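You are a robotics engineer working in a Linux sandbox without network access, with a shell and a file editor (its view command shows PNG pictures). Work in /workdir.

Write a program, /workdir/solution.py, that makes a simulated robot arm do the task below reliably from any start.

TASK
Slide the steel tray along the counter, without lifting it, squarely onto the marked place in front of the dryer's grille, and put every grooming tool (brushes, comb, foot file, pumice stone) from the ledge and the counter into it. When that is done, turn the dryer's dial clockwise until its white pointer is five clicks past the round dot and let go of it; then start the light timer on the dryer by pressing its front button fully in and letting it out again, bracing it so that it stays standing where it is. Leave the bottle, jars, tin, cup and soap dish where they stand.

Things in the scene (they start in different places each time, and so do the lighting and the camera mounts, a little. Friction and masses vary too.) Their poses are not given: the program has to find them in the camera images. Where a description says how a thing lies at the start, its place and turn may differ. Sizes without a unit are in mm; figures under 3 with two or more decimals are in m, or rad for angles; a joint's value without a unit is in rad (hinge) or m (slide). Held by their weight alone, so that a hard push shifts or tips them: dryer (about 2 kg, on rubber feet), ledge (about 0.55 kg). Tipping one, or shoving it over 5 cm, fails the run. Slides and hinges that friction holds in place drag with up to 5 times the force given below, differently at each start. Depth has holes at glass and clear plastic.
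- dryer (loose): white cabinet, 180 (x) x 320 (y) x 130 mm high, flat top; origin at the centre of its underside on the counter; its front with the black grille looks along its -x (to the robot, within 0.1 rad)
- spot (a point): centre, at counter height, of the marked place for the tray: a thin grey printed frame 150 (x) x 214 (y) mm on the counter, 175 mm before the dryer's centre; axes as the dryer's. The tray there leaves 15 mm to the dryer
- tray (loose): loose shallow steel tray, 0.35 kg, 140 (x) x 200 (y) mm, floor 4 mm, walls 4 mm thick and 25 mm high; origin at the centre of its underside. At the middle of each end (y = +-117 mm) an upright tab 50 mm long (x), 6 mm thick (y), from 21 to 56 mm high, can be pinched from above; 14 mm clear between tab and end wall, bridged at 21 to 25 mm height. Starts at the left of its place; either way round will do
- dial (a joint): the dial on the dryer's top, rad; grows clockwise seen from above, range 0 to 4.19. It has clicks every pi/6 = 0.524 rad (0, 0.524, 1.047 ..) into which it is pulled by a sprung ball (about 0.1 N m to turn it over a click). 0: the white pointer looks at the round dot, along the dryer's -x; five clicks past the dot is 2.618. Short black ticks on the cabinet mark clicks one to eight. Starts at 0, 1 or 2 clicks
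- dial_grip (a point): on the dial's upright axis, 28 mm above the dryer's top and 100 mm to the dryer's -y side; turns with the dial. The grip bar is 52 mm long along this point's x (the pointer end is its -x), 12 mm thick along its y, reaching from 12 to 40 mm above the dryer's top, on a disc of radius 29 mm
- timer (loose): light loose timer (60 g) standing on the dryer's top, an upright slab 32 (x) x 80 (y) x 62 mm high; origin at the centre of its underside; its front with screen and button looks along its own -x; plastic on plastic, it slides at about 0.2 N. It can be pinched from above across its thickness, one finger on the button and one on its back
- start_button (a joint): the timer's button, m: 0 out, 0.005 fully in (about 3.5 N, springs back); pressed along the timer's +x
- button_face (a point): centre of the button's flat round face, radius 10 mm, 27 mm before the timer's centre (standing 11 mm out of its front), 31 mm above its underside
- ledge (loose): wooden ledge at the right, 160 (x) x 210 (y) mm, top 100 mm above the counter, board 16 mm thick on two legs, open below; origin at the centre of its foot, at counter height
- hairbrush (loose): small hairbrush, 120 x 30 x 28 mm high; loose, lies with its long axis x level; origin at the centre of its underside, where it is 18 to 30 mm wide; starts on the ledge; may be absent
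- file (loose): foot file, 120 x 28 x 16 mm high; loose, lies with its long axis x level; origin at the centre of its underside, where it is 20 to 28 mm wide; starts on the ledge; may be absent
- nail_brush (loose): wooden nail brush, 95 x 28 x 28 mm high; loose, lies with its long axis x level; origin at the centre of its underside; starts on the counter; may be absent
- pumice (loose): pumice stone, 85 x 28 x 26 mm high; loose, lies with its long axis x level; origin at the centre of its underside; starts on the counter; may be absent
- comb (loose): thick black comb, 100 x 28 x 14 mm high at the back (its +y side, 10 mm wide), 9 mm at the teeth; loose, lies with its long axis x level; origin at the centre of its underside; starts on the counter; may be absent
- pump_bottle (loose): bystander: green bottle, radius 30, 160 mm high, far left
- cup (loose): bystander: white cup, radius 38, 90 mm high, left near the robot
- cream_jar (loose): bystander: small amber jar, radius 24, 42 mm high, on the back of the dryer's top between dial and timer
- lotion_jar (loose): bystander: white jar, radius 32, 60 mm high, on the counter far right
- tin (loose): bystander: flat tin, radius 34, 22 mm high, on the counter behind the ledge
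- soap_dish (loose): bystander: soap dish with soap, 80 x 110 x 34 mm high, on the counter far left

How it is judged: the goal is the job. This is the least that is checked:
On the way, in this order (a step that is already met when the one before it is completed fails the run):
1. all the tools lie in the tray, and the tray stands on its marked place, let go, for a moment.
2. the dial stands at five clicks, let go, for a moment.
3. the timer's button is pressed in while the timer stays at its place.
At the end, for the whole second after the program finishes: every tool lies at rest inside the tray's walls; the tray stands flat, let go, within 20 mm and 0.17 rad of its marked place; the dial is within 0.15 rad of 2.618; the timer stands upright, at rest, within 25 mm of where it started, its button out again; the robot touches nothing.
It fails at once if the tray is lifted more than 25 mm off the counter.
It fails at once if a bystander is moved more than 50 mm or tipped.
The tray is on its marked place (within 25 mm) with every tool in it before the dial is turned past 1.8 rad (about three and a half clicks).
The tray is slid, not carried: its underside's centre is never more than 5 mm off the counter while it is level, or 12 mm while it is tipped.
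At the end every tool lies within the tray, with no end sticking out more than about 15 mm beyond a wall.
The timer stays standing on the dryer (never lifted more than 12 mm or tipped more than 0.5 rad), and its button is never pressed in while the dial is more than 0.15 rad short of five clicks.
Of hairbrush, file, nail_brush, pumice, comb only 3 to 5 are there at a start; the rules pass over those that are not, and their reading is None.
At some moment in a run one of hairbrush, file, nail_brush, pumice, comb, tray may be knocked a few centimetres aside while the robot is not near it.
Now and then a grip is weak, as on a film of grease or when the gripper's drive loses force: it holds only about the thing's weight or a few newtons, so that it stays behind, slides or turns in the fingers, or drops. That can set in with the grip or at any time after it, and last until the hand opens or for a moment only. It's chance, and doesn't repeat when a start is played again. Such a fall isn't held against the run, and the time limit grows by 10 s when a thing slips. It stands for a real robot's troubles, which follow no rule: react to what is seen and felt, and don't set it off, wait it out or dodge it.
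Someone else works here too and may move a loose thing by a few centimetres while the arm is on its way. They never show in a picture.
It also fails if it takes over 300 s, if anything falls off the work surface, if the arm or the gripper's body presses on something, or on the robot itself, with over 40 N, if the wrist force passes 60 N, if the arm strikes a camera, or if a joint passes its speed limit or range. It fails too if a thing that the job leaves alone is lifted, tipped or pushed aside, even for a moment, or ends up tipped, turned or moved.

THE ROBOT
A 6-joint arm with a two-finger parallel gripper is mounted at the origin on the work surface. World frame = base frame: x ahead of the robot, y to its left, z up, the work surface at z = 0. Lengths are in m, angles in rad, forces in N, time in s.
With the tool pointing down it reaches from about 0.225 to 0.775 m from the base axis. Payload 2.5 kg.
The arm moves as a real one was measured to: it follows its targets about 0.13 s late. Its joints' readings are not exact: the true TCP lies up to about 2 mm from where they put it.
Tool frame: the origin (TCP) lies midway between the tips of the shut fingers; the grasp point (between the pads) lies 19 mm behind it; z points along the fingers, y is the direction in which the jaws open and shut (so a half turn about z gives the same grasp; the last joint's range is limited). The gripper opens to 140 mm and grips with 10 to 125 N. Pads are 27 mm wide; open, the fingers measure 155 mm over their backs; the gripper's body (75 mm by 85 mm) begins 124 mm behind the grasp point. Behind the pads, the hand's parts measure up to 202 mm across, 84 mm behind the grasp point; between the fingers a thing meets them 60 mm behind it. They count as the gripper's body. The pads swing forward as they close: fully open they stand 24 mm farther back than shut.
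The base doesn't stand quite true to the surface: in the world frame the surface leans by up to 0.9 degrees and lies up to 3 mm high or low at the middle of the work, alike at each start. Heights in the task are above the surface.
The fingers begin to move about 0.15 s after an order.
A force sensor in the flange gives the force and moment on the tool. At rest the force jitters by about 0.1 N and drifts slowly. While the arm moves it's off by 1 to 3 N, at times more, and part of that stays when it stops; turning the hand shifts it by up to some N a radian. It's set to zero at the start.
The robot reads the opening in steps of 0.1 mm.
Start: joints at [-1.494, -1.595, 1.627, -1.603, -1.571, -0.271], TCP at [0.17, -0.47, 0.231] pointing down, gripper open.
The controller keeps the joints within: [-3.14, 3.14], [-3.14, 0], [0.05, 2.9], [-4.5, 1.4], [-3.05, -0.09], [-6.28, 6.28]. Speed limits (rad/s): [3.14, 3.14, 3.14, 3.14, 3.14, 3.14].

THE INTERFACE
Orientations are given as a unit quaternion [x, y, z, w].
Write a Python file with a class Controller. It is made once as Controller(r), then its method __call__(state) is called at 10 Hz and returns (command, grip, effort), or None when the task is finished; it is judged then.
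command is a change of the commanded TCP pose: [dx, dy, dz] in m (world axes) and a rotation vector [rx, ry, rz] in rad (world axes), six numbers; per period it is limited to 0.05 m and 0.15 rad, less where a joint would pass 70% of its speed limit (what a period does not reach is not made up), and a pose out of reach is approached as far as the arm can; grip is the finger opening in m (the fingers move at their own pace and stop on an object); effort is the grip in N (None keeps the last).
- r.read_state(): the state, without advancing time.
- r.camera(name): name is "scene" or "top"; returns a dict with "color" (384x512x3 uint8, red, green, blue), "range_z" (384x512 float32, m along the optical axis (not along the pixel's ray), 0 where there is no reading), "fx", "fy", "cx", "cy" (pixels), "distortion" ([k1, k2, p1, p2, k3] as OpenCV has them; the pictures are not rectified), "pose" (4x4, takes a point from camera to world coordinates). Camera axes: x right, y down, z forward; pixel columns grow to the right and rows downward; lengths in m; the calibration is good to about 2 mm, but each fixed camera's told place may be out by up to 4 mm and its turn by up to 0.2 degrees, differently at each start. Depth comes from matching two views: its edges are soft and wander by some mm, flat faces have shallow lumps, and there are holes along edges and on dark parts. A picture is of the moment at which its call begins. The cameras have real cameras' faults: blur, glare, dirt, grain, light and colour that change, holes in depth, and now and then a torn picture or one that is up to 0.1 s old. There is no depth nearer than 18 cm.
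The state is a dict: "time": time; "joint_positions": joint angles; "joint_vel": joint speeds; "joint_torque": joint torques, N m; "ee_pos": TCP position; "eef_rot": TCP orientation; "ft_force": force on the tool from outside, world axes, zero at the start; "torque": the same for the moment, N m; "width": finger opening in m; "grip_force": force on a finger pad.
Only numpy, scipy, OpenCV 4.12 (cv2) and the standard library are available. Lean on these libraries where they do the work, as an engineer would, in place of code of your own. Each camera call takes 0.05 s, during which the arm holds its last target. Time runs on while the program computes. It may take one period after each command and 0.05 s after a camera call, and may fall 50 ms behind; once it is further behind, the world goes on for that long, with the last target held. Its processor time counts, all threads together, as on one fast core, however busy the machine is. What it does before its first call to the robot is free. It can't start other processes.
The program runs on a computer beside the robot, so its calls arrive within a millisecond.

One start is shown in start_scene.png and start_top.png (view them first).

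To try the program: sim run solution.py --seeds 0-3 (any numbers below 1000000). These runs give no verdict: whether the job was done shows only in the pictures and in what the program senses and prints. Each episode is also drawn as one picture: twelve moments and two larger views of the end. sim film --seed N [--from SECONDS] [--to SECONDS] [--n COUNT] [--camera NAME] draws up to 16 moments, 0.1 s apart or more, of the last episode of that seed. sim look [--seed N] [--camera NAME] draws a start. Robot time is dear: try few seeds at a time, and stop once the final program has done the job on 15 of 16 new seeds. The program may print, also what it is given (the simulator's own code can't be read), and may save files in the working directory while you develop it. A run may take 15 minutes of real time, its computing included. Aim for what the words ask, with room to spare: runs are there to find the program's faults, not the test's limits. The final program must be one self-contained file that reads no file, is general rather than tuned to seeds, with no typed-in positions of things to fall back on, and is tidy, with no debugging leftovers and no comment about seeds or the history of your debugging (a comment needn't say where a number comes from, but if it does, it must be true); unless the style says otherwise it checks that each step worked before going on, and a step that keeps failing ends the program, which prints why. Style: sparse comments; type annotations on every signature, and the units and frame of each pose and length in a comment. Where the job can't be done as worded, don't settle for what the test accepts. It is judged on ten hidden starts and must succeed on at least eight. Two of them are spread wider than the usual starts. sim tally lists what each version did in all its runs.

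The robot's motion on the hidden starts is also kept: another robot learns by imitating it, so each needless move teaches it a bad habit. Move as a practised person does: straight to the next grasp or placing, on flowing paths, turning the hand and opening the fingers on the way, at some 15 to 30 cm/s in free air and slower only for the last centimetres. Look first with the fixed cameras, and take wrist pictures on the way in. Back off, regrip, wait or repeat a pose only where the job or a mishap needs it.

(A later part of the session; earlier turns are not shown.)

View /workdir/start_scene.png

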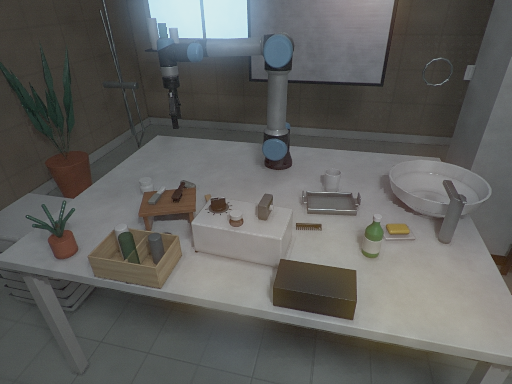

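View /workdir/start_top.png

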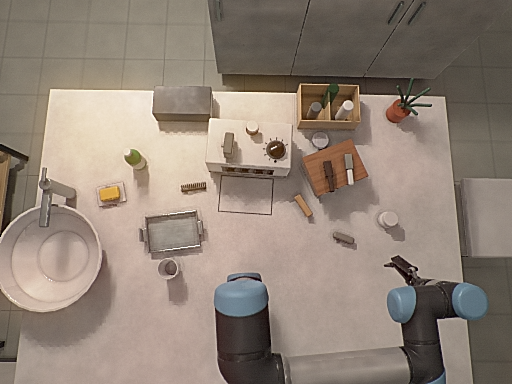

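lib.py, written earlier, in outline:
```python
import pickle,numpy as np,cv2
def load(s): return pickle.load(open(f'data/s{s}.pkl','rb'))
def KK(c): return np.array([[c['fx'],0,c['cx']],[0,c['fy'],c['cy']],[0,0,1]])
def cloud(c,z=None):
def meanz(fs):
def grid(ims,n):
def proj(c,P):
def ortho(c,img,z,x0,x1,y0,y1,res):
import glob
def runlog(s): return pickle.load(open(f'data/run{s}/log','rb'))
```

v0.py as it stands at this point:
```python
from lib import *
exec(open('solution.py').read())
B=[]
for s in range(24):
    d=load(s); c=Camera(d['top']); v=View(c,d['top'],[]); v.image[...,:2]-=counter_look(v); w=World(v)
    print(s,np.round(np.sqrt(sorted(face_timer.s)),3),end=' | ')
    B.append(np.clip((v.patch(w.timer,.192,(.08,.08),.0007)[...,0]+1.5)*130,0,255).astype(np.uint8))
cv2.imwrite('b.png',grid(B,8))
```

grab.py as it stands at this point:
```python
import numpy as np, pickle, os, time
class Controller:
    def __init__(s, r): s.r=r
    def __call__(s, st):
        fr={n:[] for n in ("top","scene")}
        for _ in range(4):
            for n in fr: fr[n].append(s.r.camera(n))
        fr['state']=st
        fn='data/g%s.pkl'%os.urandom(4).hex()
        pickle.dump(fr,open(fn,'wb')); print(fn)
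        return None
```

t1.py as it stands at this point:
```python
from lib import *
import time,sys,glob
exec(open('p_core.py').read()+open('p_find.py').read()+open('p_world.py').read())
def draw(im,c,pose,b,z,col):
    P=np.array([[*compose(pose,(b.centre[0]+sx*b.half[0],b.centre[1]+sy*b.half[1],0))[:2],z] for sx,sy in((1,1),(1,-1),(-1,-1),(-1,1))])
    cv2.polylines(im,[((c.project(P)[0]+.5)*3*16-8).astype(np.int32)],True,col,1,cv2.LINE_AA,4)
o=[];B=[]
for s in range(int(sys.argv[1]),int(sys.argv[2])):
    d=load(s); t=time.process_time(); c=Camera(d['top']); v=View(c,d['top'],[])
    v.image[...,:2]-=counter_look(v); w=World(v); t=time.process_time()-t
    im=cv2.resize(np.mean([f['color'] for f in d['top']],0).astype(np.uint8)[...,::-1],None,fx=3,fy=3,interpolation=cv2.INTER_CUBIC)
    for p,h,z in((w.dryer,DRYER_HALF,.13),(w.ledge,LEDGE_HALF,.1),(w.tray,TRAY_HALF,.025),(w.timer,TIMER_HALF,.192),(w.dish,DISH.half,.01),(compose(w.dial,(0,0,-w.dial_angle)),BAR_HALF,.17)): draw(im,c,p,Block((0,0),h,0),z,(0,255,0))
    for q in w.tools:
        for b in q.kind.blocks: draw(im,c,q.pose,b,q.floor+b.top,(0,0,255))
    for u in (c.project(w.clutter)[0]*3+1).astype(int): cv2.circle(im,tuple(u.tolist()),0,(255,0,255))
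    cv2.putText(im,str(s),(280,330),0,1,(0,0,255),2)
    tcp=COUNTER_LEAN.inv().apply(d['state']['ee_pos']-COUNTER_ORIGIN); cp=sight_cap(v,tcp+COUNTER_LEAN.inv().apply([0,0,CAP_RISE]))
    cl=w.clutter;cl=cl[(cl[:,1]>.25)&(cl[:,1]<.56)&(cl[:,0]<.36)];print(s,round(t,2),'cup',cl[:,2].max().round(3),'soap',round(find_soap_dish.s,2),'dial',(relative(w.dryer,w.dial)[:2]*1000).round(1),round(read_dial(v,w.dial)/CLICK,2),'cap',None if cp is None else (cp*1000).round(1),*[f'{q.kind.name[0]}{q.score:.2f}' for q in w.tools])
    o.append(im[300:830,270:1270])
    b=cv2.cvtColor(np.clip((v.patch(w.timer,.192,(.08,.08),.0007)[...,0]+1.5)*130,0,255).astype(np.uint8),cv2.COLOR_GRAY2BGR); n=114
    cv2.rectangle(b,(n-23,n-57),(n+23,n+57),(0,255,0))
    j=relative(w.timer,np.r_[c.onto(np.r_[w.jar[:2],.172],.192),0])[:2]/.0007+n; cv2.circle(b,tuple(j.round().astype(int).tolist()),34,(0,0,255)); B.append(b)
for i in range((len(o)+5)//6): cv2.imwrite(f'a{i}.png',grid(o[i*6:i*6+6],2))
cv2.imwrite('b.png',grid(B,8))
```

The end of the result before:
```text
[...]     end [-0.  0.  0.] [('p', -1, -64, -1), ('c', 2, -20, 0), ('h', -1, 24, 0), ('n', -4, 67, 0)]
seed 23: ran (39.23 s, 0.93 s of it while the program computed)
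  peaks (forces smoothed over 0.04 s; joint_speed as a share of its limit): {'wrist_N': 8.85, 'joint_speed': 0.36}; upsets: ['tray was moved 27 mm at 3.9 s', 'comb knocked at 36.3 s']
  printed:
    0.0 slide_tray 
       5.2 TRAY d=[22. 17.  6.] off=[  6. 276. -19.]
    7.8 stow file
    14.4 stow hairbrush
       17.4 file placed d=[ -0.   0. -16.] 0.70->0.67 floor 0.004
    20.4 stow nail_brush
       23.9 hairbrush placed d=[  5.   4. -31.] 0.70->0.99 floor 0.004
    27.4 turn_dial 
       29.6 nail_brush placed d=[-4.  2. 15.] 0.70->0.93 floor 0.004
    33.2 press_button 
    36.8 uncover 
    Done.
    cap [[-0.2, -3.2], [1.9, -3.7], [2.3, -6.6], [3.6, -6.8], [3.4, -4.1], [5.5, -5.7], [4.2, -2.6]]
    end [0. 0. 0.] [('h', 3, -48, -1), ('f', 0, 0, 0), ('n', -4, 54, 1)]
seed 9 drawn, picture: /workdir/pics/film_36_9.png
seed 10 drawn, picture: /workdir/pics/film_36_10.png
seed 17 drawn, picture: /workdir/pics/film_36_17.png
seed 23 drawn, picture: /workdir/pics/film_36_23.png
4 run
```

```bash
cd /workdir; sed -i 's/range(4):/range(5):/; s/for n in fr: fr\[n\].append(s.r.camera(n))/fr["top"].append(s.r.camera("top"))/' grab.py; sim run grab.py --seeds 24-55 > log.txt; awk '/^seed [0-9]+:/{s=$2; sub(":","",s)} /data\/g/{print "mv "$1" data/s"s".pkl"}' log.txt | sh
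cat > t4.py <<'E'
from lib import *
import sys
exec(open('solution.py').read())
T={k.name:[] for k in KINDS};Fa={k.name:[] for k in KINDS};o=[]
for s in range(int(sys.argv[1]),int(sys.argv[2])):
    d=load(s); c=Camera(d['top']); st=d['state']; v=View(c,d['top'],arm_links(np.r_[st['ee_pos'],-1.223,0,0],.14))
    v.image[...,:2]-=counter_look(v); w=World(v)
    for q in w.tools: T[q.kind.name].append((round(q.score,2),s))
    for k in KINDS:
        q=find_tool(v,k,w.ledge,LEDGE_HALF,.1,w.mask(None,.1)) if k.on_ledge else find_tool(v,k,WORK_CENTRE,WORK_HALF,0,w.mask(None,0,TRAY_HALF))
        Fa[k.name].append((round(q.score,2),s,q.pose[:2].round(2).tolist()))
for k in T: print(k,'\n true',sorted(T[k])[:8],'\n false',sorted(Fa[k])[::-1][:7])
E
python3 t4.py 0 56
cat > v0.py <<'E'
from lib import *
ims=[]
for s in range(24,56):
    d=load(s)
    ims.append(cv2.putText(cv2.resize(d['top'][0]['color'][80:290,85:435,::-1],None,fx=1.4,fy=1.4,interpolation=cv2.INTER_CUBIC),str(s),(5,25),0,.8,(0,0,255),2))
cv2.imwrite('a.png',grid(ims[:16],4));cv2.imwrite('b.png',grid(ims[16:],4))
E
python3 v0.py; sed -i "s/'soap',round(find_soap_dish.s,2),//; s/^exec.*/exec(open('solution.py').read())/" t1.py; python3 t1.py 24 56 | cut -d' ' -f1,5-; python3 v0.py
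```

View /workdir/a.png

View /workdir/b.png

```text
pumice 
 true [(0.75, 25), (0.77, 42), (0.78, 3), (0.79, 55), (0.8, 44), (0.8, 45), (0.81, 14), (0.81, 36)] 
 false [(0.51, 48, [0.3, 0.44]), (0.46, 26, [0.3, 0.46]), (0.45, 43, [0.33, 0.38]), (0.44, 9, [0.72, -0.26]), (0.44, 2, [0.26, 0.46]), (0.44, 0, [0.35, 0.42]), (0.43, 55, [0.3, 0.38])]
comb 
 true [(0.55, 23), (0.74, 11), (0.77, 47), (0.83, 1), (0.84, 53), (0.88, 50), (0.9, 38), (0.91, 8)] 
 false [(0.47, 51, [0.3, 0.4]), (0.44, 2, [0.28, 0.47]), (0.44, 0, [0.33, 0.44]), (0.43, 31, [0.32, 0.42]), (0.42, 48, [0.31, 0.47]), (0.42, 35, [0.36, 0.39]), (0.42, 14, [0.37, 0.46])]
hairbrush 
 true [(0.71, 11), (0.73, 28), (0.78, 53), (0.79, 13), (0.79, 41), (0.8, 3), (0.81, 25), (0.82, 31)] 
 false [(0.4, 16, [0.49, -0.33]), (0.4, 12, [0.56, -0.39]), (0.39, 52, [0.6, -0.31]), (0.39, 26, [0.44, -0.52]), (0.39, 19, [0.57, -0.29]), (0.38, 29, [0.55, -0.33]), (0.38, 8, [0.55, -0.35])]
file 
 true [(0.93, 53), (0.95, 25), (0.95, 45), (0.96, 20), (0.97, 27), (0.97, 35), (0.97, 39), (0.97, 50)] 
 false [(0.45, 52, [0.6, -0.31]), (0.41, 34, [0.52, -0.25]), (0.4, 30, [0.48, -0.23]), (0.4, 12, [0.56, -0.39]), (0.39, 50, [0.48, -0.3]), (0.39, 0, [0.57, -0.43]), (0.38, 47, [0.53, -0.31])]
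nail_brush 
 true [(0.69, 9), (0.7, 11), (0.81, 38), (0.83, 41), (0.85, 37), (0.86, 27), (0.87, 48), (0.88, 45)] 
 false [(0.47, 6, [0.79, -0.24]), (0.46, 20, [0.57, 0.29]), (0.42, 44, [0.79, -0.33]), (0.41, 24, [0.56, 0.38]), (0.4, 42, [0.35, -0.36]), (0.4, 40, [0.78, -0.33]), (0.39, 50, [0.29, -0.33])]
24 dial [-20.1 -99.2] 0.0 cap [0.8 4. ] p0.95 h0.93 f1.07 n0.94
25 dial [-20.7 -99.1] 2.0 cap [1.9 2.1] p0.75 c1.01 h0.81 f0.95 n0.89
26 dial [-20.1 -99.8] 2.0 cap [-2.4  0.3] p0.87 h0.91 f1.02
27 dial [-19.5 -99.7] 0.0 cap [ 3.4 -0.1] p0.82 c0.96 h0.87 f0.97 n0.86
28 dial [ -20.5 -100.3] 1.0 cap [-0.4  1.1] p0.87 h0.73 n0.92
29 dial [ -21.7 -102.4] 1.0 cap [ 4.9 -0.6] p0.83 c0.97 h0.92 f1.11 n0.93
30 dial [ -21.2 -100.7] 2.0 cap [ 0.4 -0.5] p0.97 c0.98 h0.91 f0.98
31 dial [ -19.8 -100.1] 1.0 cap [ 1.6 -0.5] p0.91 h0.82 n0.93
32 dial [-19.3 -99.8] 1.0 cap [1.9 1.5] p0.82 f0.98 n0.91
33 dial [ -19.6 -100.4] 2.0 cap [-0.9 -0.1] p0.86 c1.04 h0.95 f1.06 n0.94
34 dial [ -20.4 -100.2] 0.0 cap [-2.4 -0.6] p0.85 c0.99 f1.03
35 dial [ -19.7 -100.8] 1.0 cap [ 0.  -4.1] p0.90 c0.99 h0.94 f0.97 n0.89
36 dial [ -19.5 -100.8] 0.0 cap [ 2.2 -4.7] p0.81 c1.03 f1.06
37 dial [ -20.5 -100.2] 1.0 cap [ 4.5 -2.4] c1.04 f1.10 n0.85
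38 dial [-20.8 -91.9] 1.0 cap [ 2.6 -0.5] p0.81 c0.90 h0.91 f1.00 n0.81
39 dial [ -21.1 -100.6] 1.0 cap [-0.6  1.2] p0.84 h0.89 f0.97
40 dial [ -20.6 -100.4] 1.0 cap [-2.1  2. ] c0.93 h0.86 f1.10 n0.95
41 dial [-19.9 -99.8] 2.0 cap [-1.  -2.3] c0.93 h0.79 n0.83
42 dial [ -20.3 -101.1] 2.0 cap [-0.3 -1.8] p0.77 c1.00 h0.87 f1.03 n0.94
43 dial [-20.1 -99.8] 2.0 cap [-0.1  1.3] p0.86 h0.86 f1.04
44 dial [ -20.5 -100.2] 2.0 cap [ 2.6 -0.9] p0.80 h0.85 f1.02 n0.92
45 dial [ -20.1 -100.2] 2.0 cap [-0.4 -1.6] p0.80 c1.02 h0.93 f0.95 n0.88
46 dial [ -20.2 -100.1] 1.0 cap [-1.  -0.3] p0.87 c0.99 h0.90 f1.04 n0.91
47 dial [ -19.6 -100.6] 0.25 cap [ 1.2 -0.7] p0.85 c0.77 f1.07
48 dial [-20.5 -99.4] 2.0 cap [2. 1.] p0.84 h0.87 n0.87
49 dial [-18.6 -98. ] 1.0 cap [-0.1 -2.8] c0.97 h0.93 f1.02 n0.96
50 dial [-19.6 -99.5] 0.0 cap [-0.6 -3.6] c0.88 h0.89 f0.97 n0.94
51 dial [ -19.9 -100.6] 1.0 cap [-1.5  2.1] p0.85 c0.99 h0.88 f1.09 n1.00
52 dial [ -20.  -100.3] 1.0 cap [ 3. -2.] p0.89 h0.93 f1.10
53 dial [-20.1 -99.9] 2.0 cap [ -2.5 -11.1] c0.84 h0.78 f0.93 n0.90
54 dial [-20.1 -99.8] 2.0 cap [ 2.8 -0.4] p0.85 f1.00 n0.94
55 dial [ -20.4 -100.2] 2.0 cap [-2.9  0.9] p0.79 c0.97 h0.87 f0.98 n0.95
```

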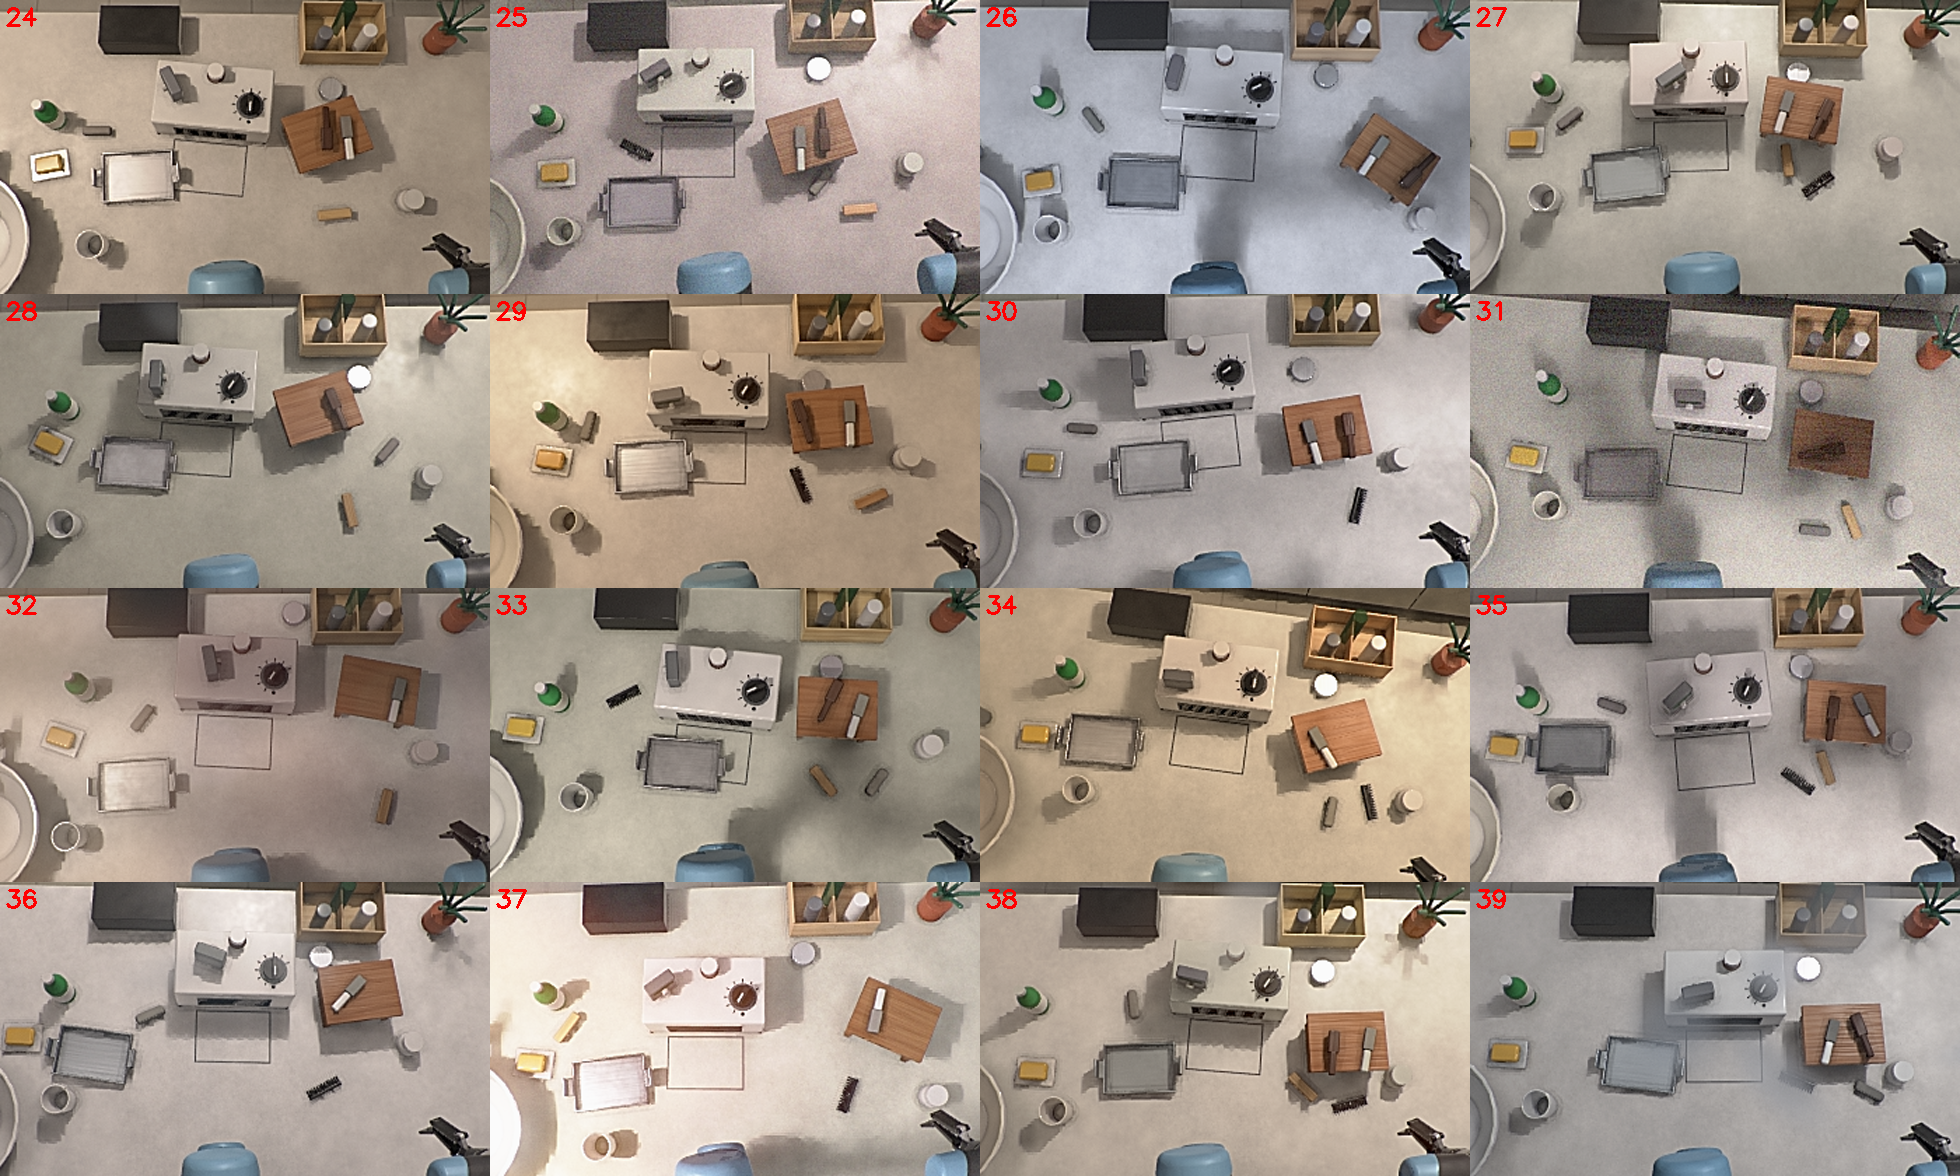

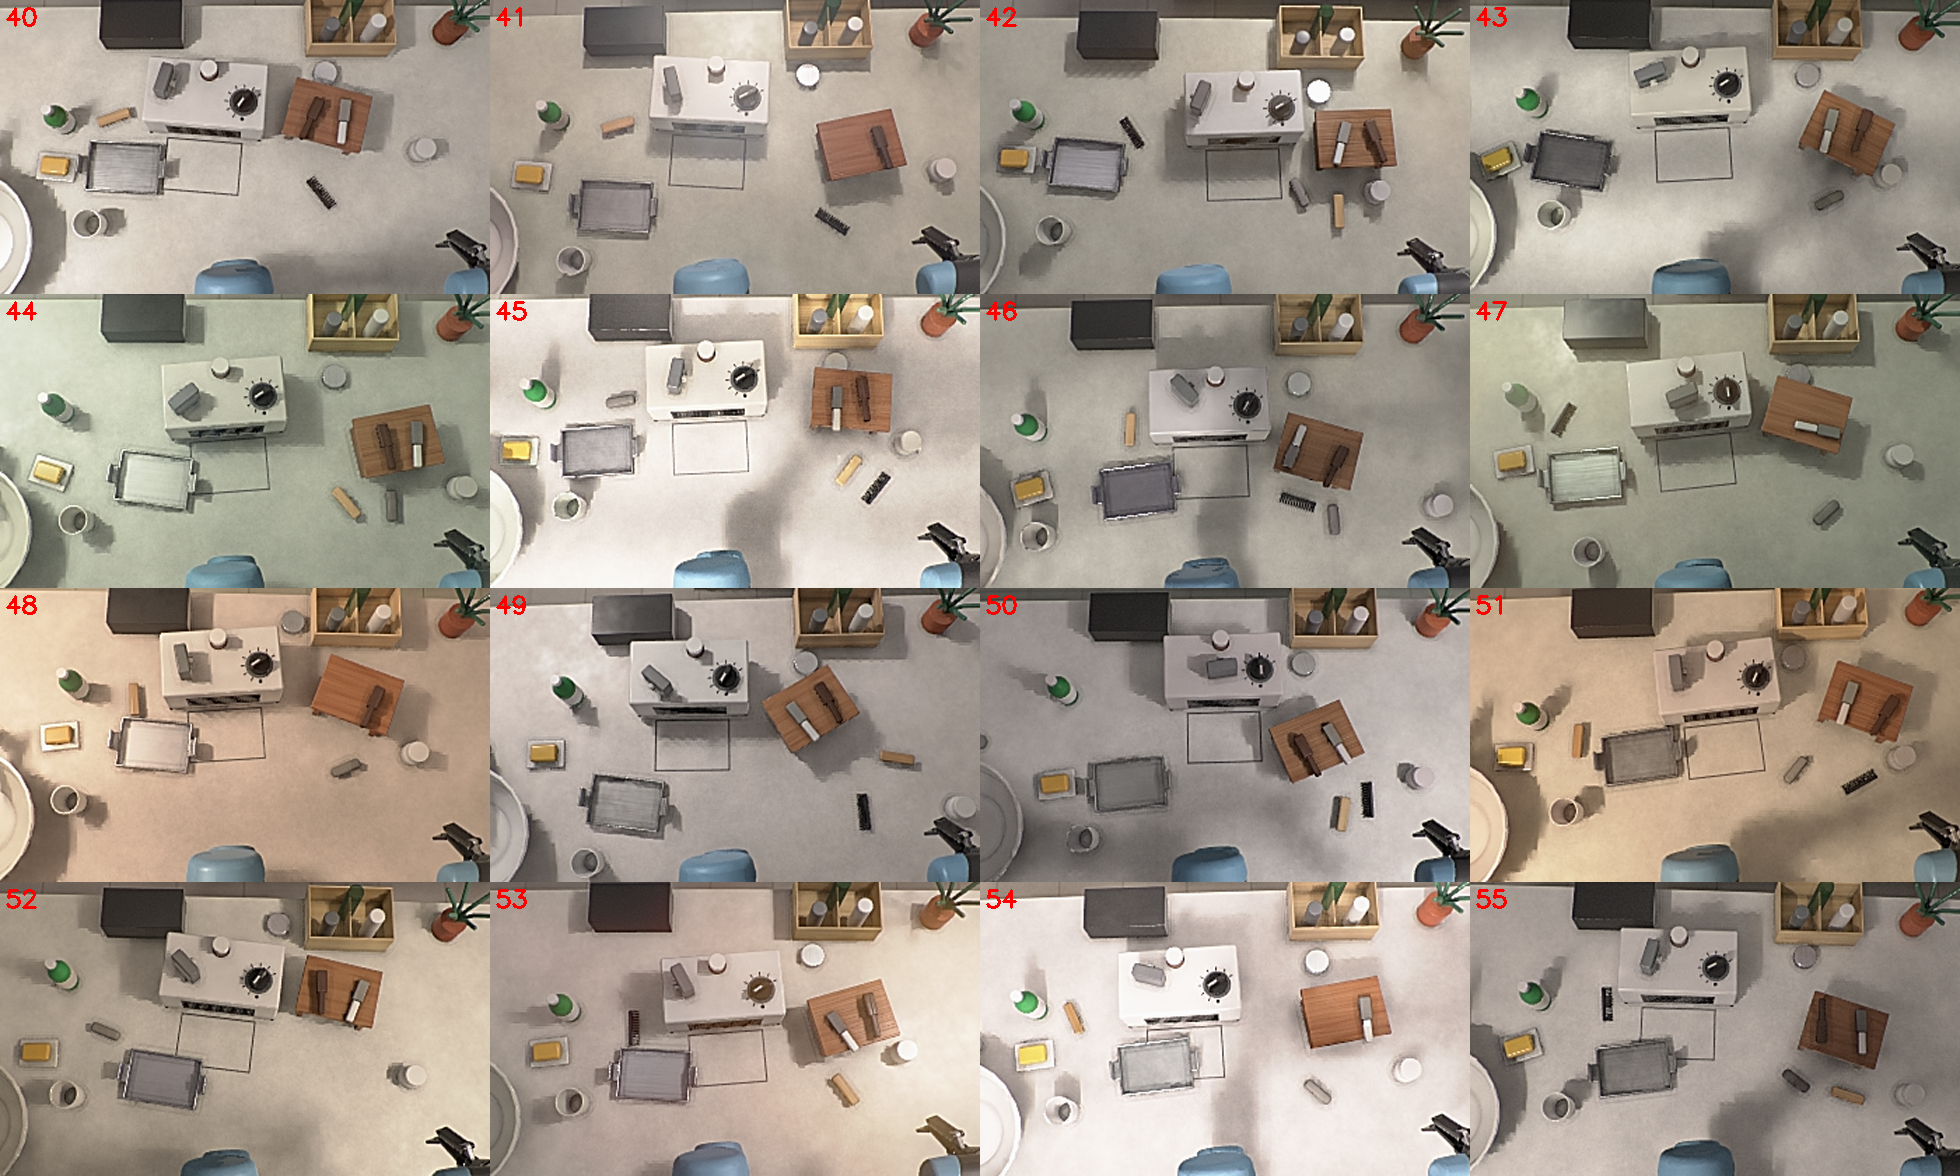

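```bash
cd /workdir; cat > v0.py <<'E'
from lib import *
exec(open('solution.py').read())
o=[]
def sh(x,a,b): return cv2.applyColorMap(np.clip((x-a)/(b-a)*255,0,255).astype(np.uint8),cv2.COLORMAP_TURBO)
for s in (23,39,47,11,0):
    d=load(s); c=Camera(d['top']); v=View(c,d['top'],[]);v.image[...,:2]-=counter_look(v)
    Z=np.stack([f['range_z'] for f in d['top']]); v.image[...,1]=(Z==0).mean(0)
    p=v.patch(np.array([.45,0,np.pi/2]),.014,(.55,.22),.0018)[:,::-1]
    o+=[cv2.cvtColor(np.clip((p[...,0]+.9)*220,0,255).astype(np.uint8),cv2.COLOR_GRAY2BGR),sh(cv2.GaussianBlur(p[...,1],(0,0),2),0,.2),sh(p[...,2],-.01,.02)]
cv2.imwrite('a.png',grid(o,3))
E
python3 v0.py
```

View /workdir/a.png

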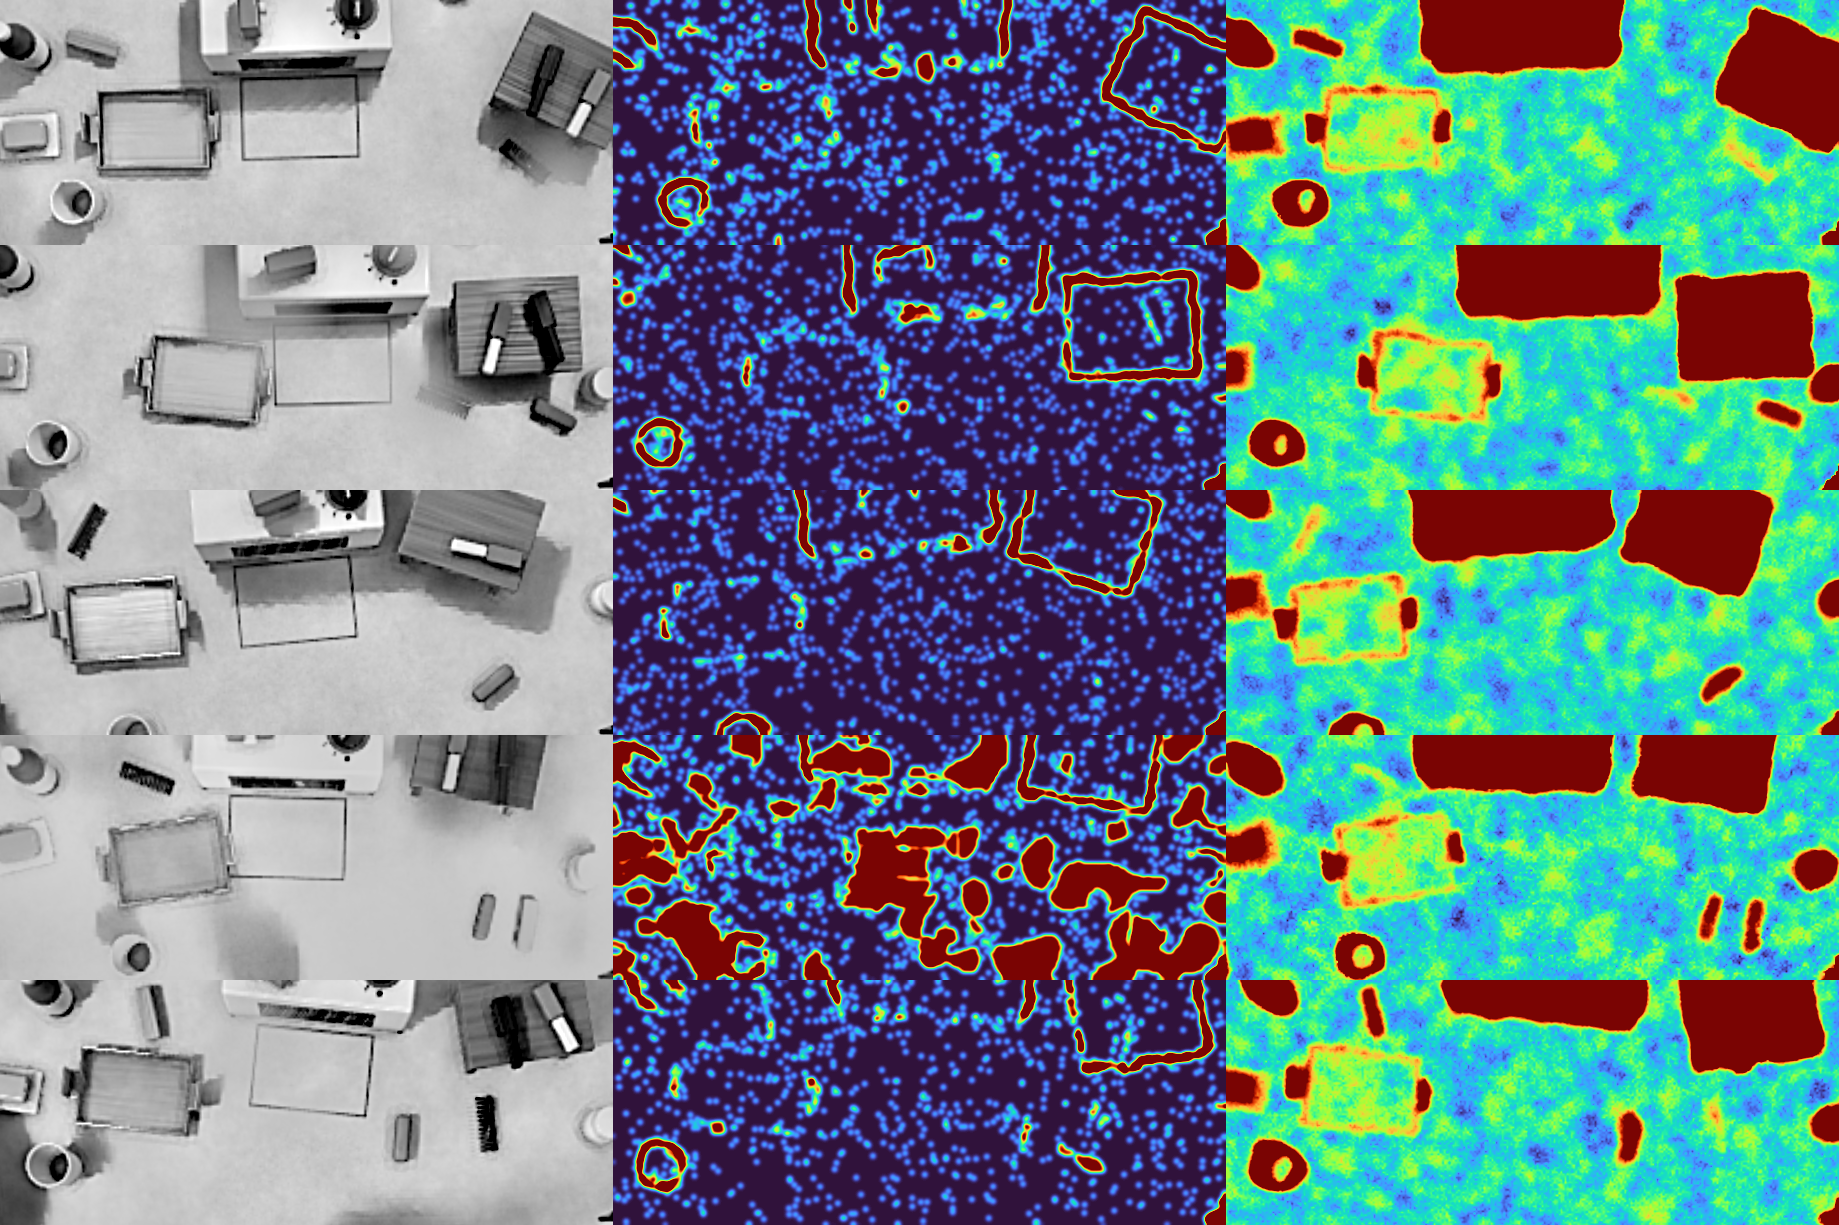

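```bash
cd /workdir; cat > v0.py <<'E'
from lib import *
exec(open('solution.py').read())
K=KINDS[1];R=[]
for s in range(56):
    d=load(s); c=Camera(d['top']); st=d['state']; v=View(c,d['top'],arm_links(np.r_[st['ee_pos'],-1.223,0,0],.14));v.image[...,:2]-=counter_look(v); w=World(v)
    comb_=[t for t in w.tools if t.kind is K]; w.tools=[t for t in w.tools if t.kind is not K]
    step=.004;rad=.068;area=np.array([.46,-.02,0]);p=v.patch(area,.014,np.add((.24,.52),rad),step);cells=cells_of(p,area,step);h=p[...,2]
    taken=w.mask(None,0,TRAY_HALF)(cells)|(cv2.GaussianBlur(h,(0,0),1)>.018)|(p[...,3]<.5)
    free=cv2.erode((~taken).astype(np.float32),np.ones((7,7)))
    def sten(cs):
        dd=K.blocks[0].distance(cs); return share(soft(-dd-.003,.008))-share(soft(.006-np.abs(dd-.012),.004))
    base=cv2.GaussianBlur(h*free,(0,0),12)/np.maximum(cv2.GaussianBlur(free,(0,0),12),1e-3)
    for i in range(3):
        ps,sc=sweep((h-base)*free,sten,rad,step,np.arange(0,np.pi,np.pi/16)); ps=compose(area,ps)
        free*=box_distance(cells,ps,K.half)>.01
        def ev(q):
            L=np.ascontiguousarray(q[...,0]); hp=np.abs(cv2.blur(L,(1,3))-cv2.blur(L,(5,3)))
            return np.dstack([np.log(cv2.blur(hp,(5,1))+.004),-L])
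        cs=lattice(np.add(K.half,.018),FINE);dd=K.blocks[0].distance(cs);S=share(soft(-dd,.002))-share(soft(.005-np.abs(dd-.009),.002))
        p2,s2=refine(v,ps,.014,ev,np.dstack([S,2*S]),.008,.25)
        e=ev(v.patch(p2,.014,np.add(K.half,.018),FINE))
        true=bool(comb_ and comb_[0].distance(ps)<.005)
        R.append((true,round(sc*1000,1),round(float((e[...,0]*S).sum()),2),round(float((e[...,1]*S).sum()),2),s,i,p2.round(2).tolist()))
print('true');[print(r) for r in sorted(r for r in R if r[0])[:8]];print([r for r in R if r[4] in(23,39) and r[5]==0])
print('false by height');[print(r) for r in sorted(r for r in R if not r[0])[::-1][:10]]
print('false by texture');[print(r) for r in sorted((r for r in R if not r[0]),key=lambda r:-r[2])[:10]]
print(np.median([r[1:4] for r in R if r[0]],0))
E
python3 v0.py; python3 t1.py 36 42 >/dev/null
```

View /workdir/a0.png

```text
true
(True, 4.2, 1.1, 0.45, 1, 1, [0.3, -0.23, -0.05])
(True, 4.6, 2.0, 0.89, 16, 0, [0.39, -0.29, 2.89])
(True, 5.1, 1.18, 1.3, 49, 0, [0.3, -0.37, 0.04])
(True, 5.2, 1.36, 0.7, 11, 0, [0.59, 0.29, 1.2])
(True, 5.5, 1.89, 1.62, 50, 0, [0.34, -0.41, 0.0])
(True, 5.6, 1.87, 1.25, 20, 0, [0.58, 0.3, 2.95])
(True, 5.6, 2.03, 1.0, 40, 0, [0.38, -0.23, 0.65])
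(True, 5.8, 1.53, 0.92, 8, 0, [0.31, -0.37, 0.23])
[(True, 6.4, 0.61, 0.26, 23, 0, [0.38, -0.38, 0.72]), (False, 6.4, 0.3, 0.13, 39, 0, [0.39, -0.25, 1.12])]
false by height
(False, 6.4, 0.3, 0.13, 39, 0, [0.39, -0.25, 1.12])
(False, 4.6, -0.06, -0.0, 9, 1, [0.32, 0.25, 2.61])
(False, 4.5, -0.0, -0.02, 20, 1, [0.41, -0.19, 0.54])
(False, 4.4, 0.35, 0.06, 3, 1, [0.27, 0.3, 0.51])
(False, 4.4, 0.1, 0.04, 2, 1, [0.61, 0.45, 0.54])
(False, 4.4, 0.07, 0.01, 30, 1, [0.6, -0.53, -0.19])
(False, 4.4, 0.02, -0.0, 37, 1, [0.58, 0.31, 1.82])
(False, 4.4, -0.02, -0.01, 51, 1, [0.55, -0.25, 2.63])
(False, 4.3, 0.22, 0.02, 23, 1, [0.41, -0.12, 0.84])
(False, 4.3, 0.15, -0.02, 38, 1, [0.47, -0.01, 0.84])
false by texture
(False, 4.2, 0.49, 0.03, 5, 1, [0.35, -0.04, 2.3])
(False, 4.0, 0.47, 0.05, 0, 1, [0.43, -0.07, 1.91])
(False, 3.9, 0.36, 0.09, 13, 2, [0.42, -0.45, 1.43])
(False, 3.2, 0.36, 0.07, 18, 2, [0.59, 0.35, 2.02])
(False, 4.4, 0.35, 0.06, 3, 1, [0.27, 0.3, 0.51])
(False, 4.0, 0.31, 0.05, 20, 2, [0.34, -0.01, 2.21])
(False, 4.2, 0.31, 0.09, 55, 1, [0.67, 0.44, 0.84])
(False, 6.4, 0.3, 0.13, 39, 0, [0.39, -0.25, 1.12])
(False, 4.0, 0.29, 0.03, 47, 1, [0.39, -0.11, 0.64])
(False, 3.5, 0.28, 0.03, 31, 2, [0.44, -0.07, 0.84])
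[6.9  1.7  1.04]
```

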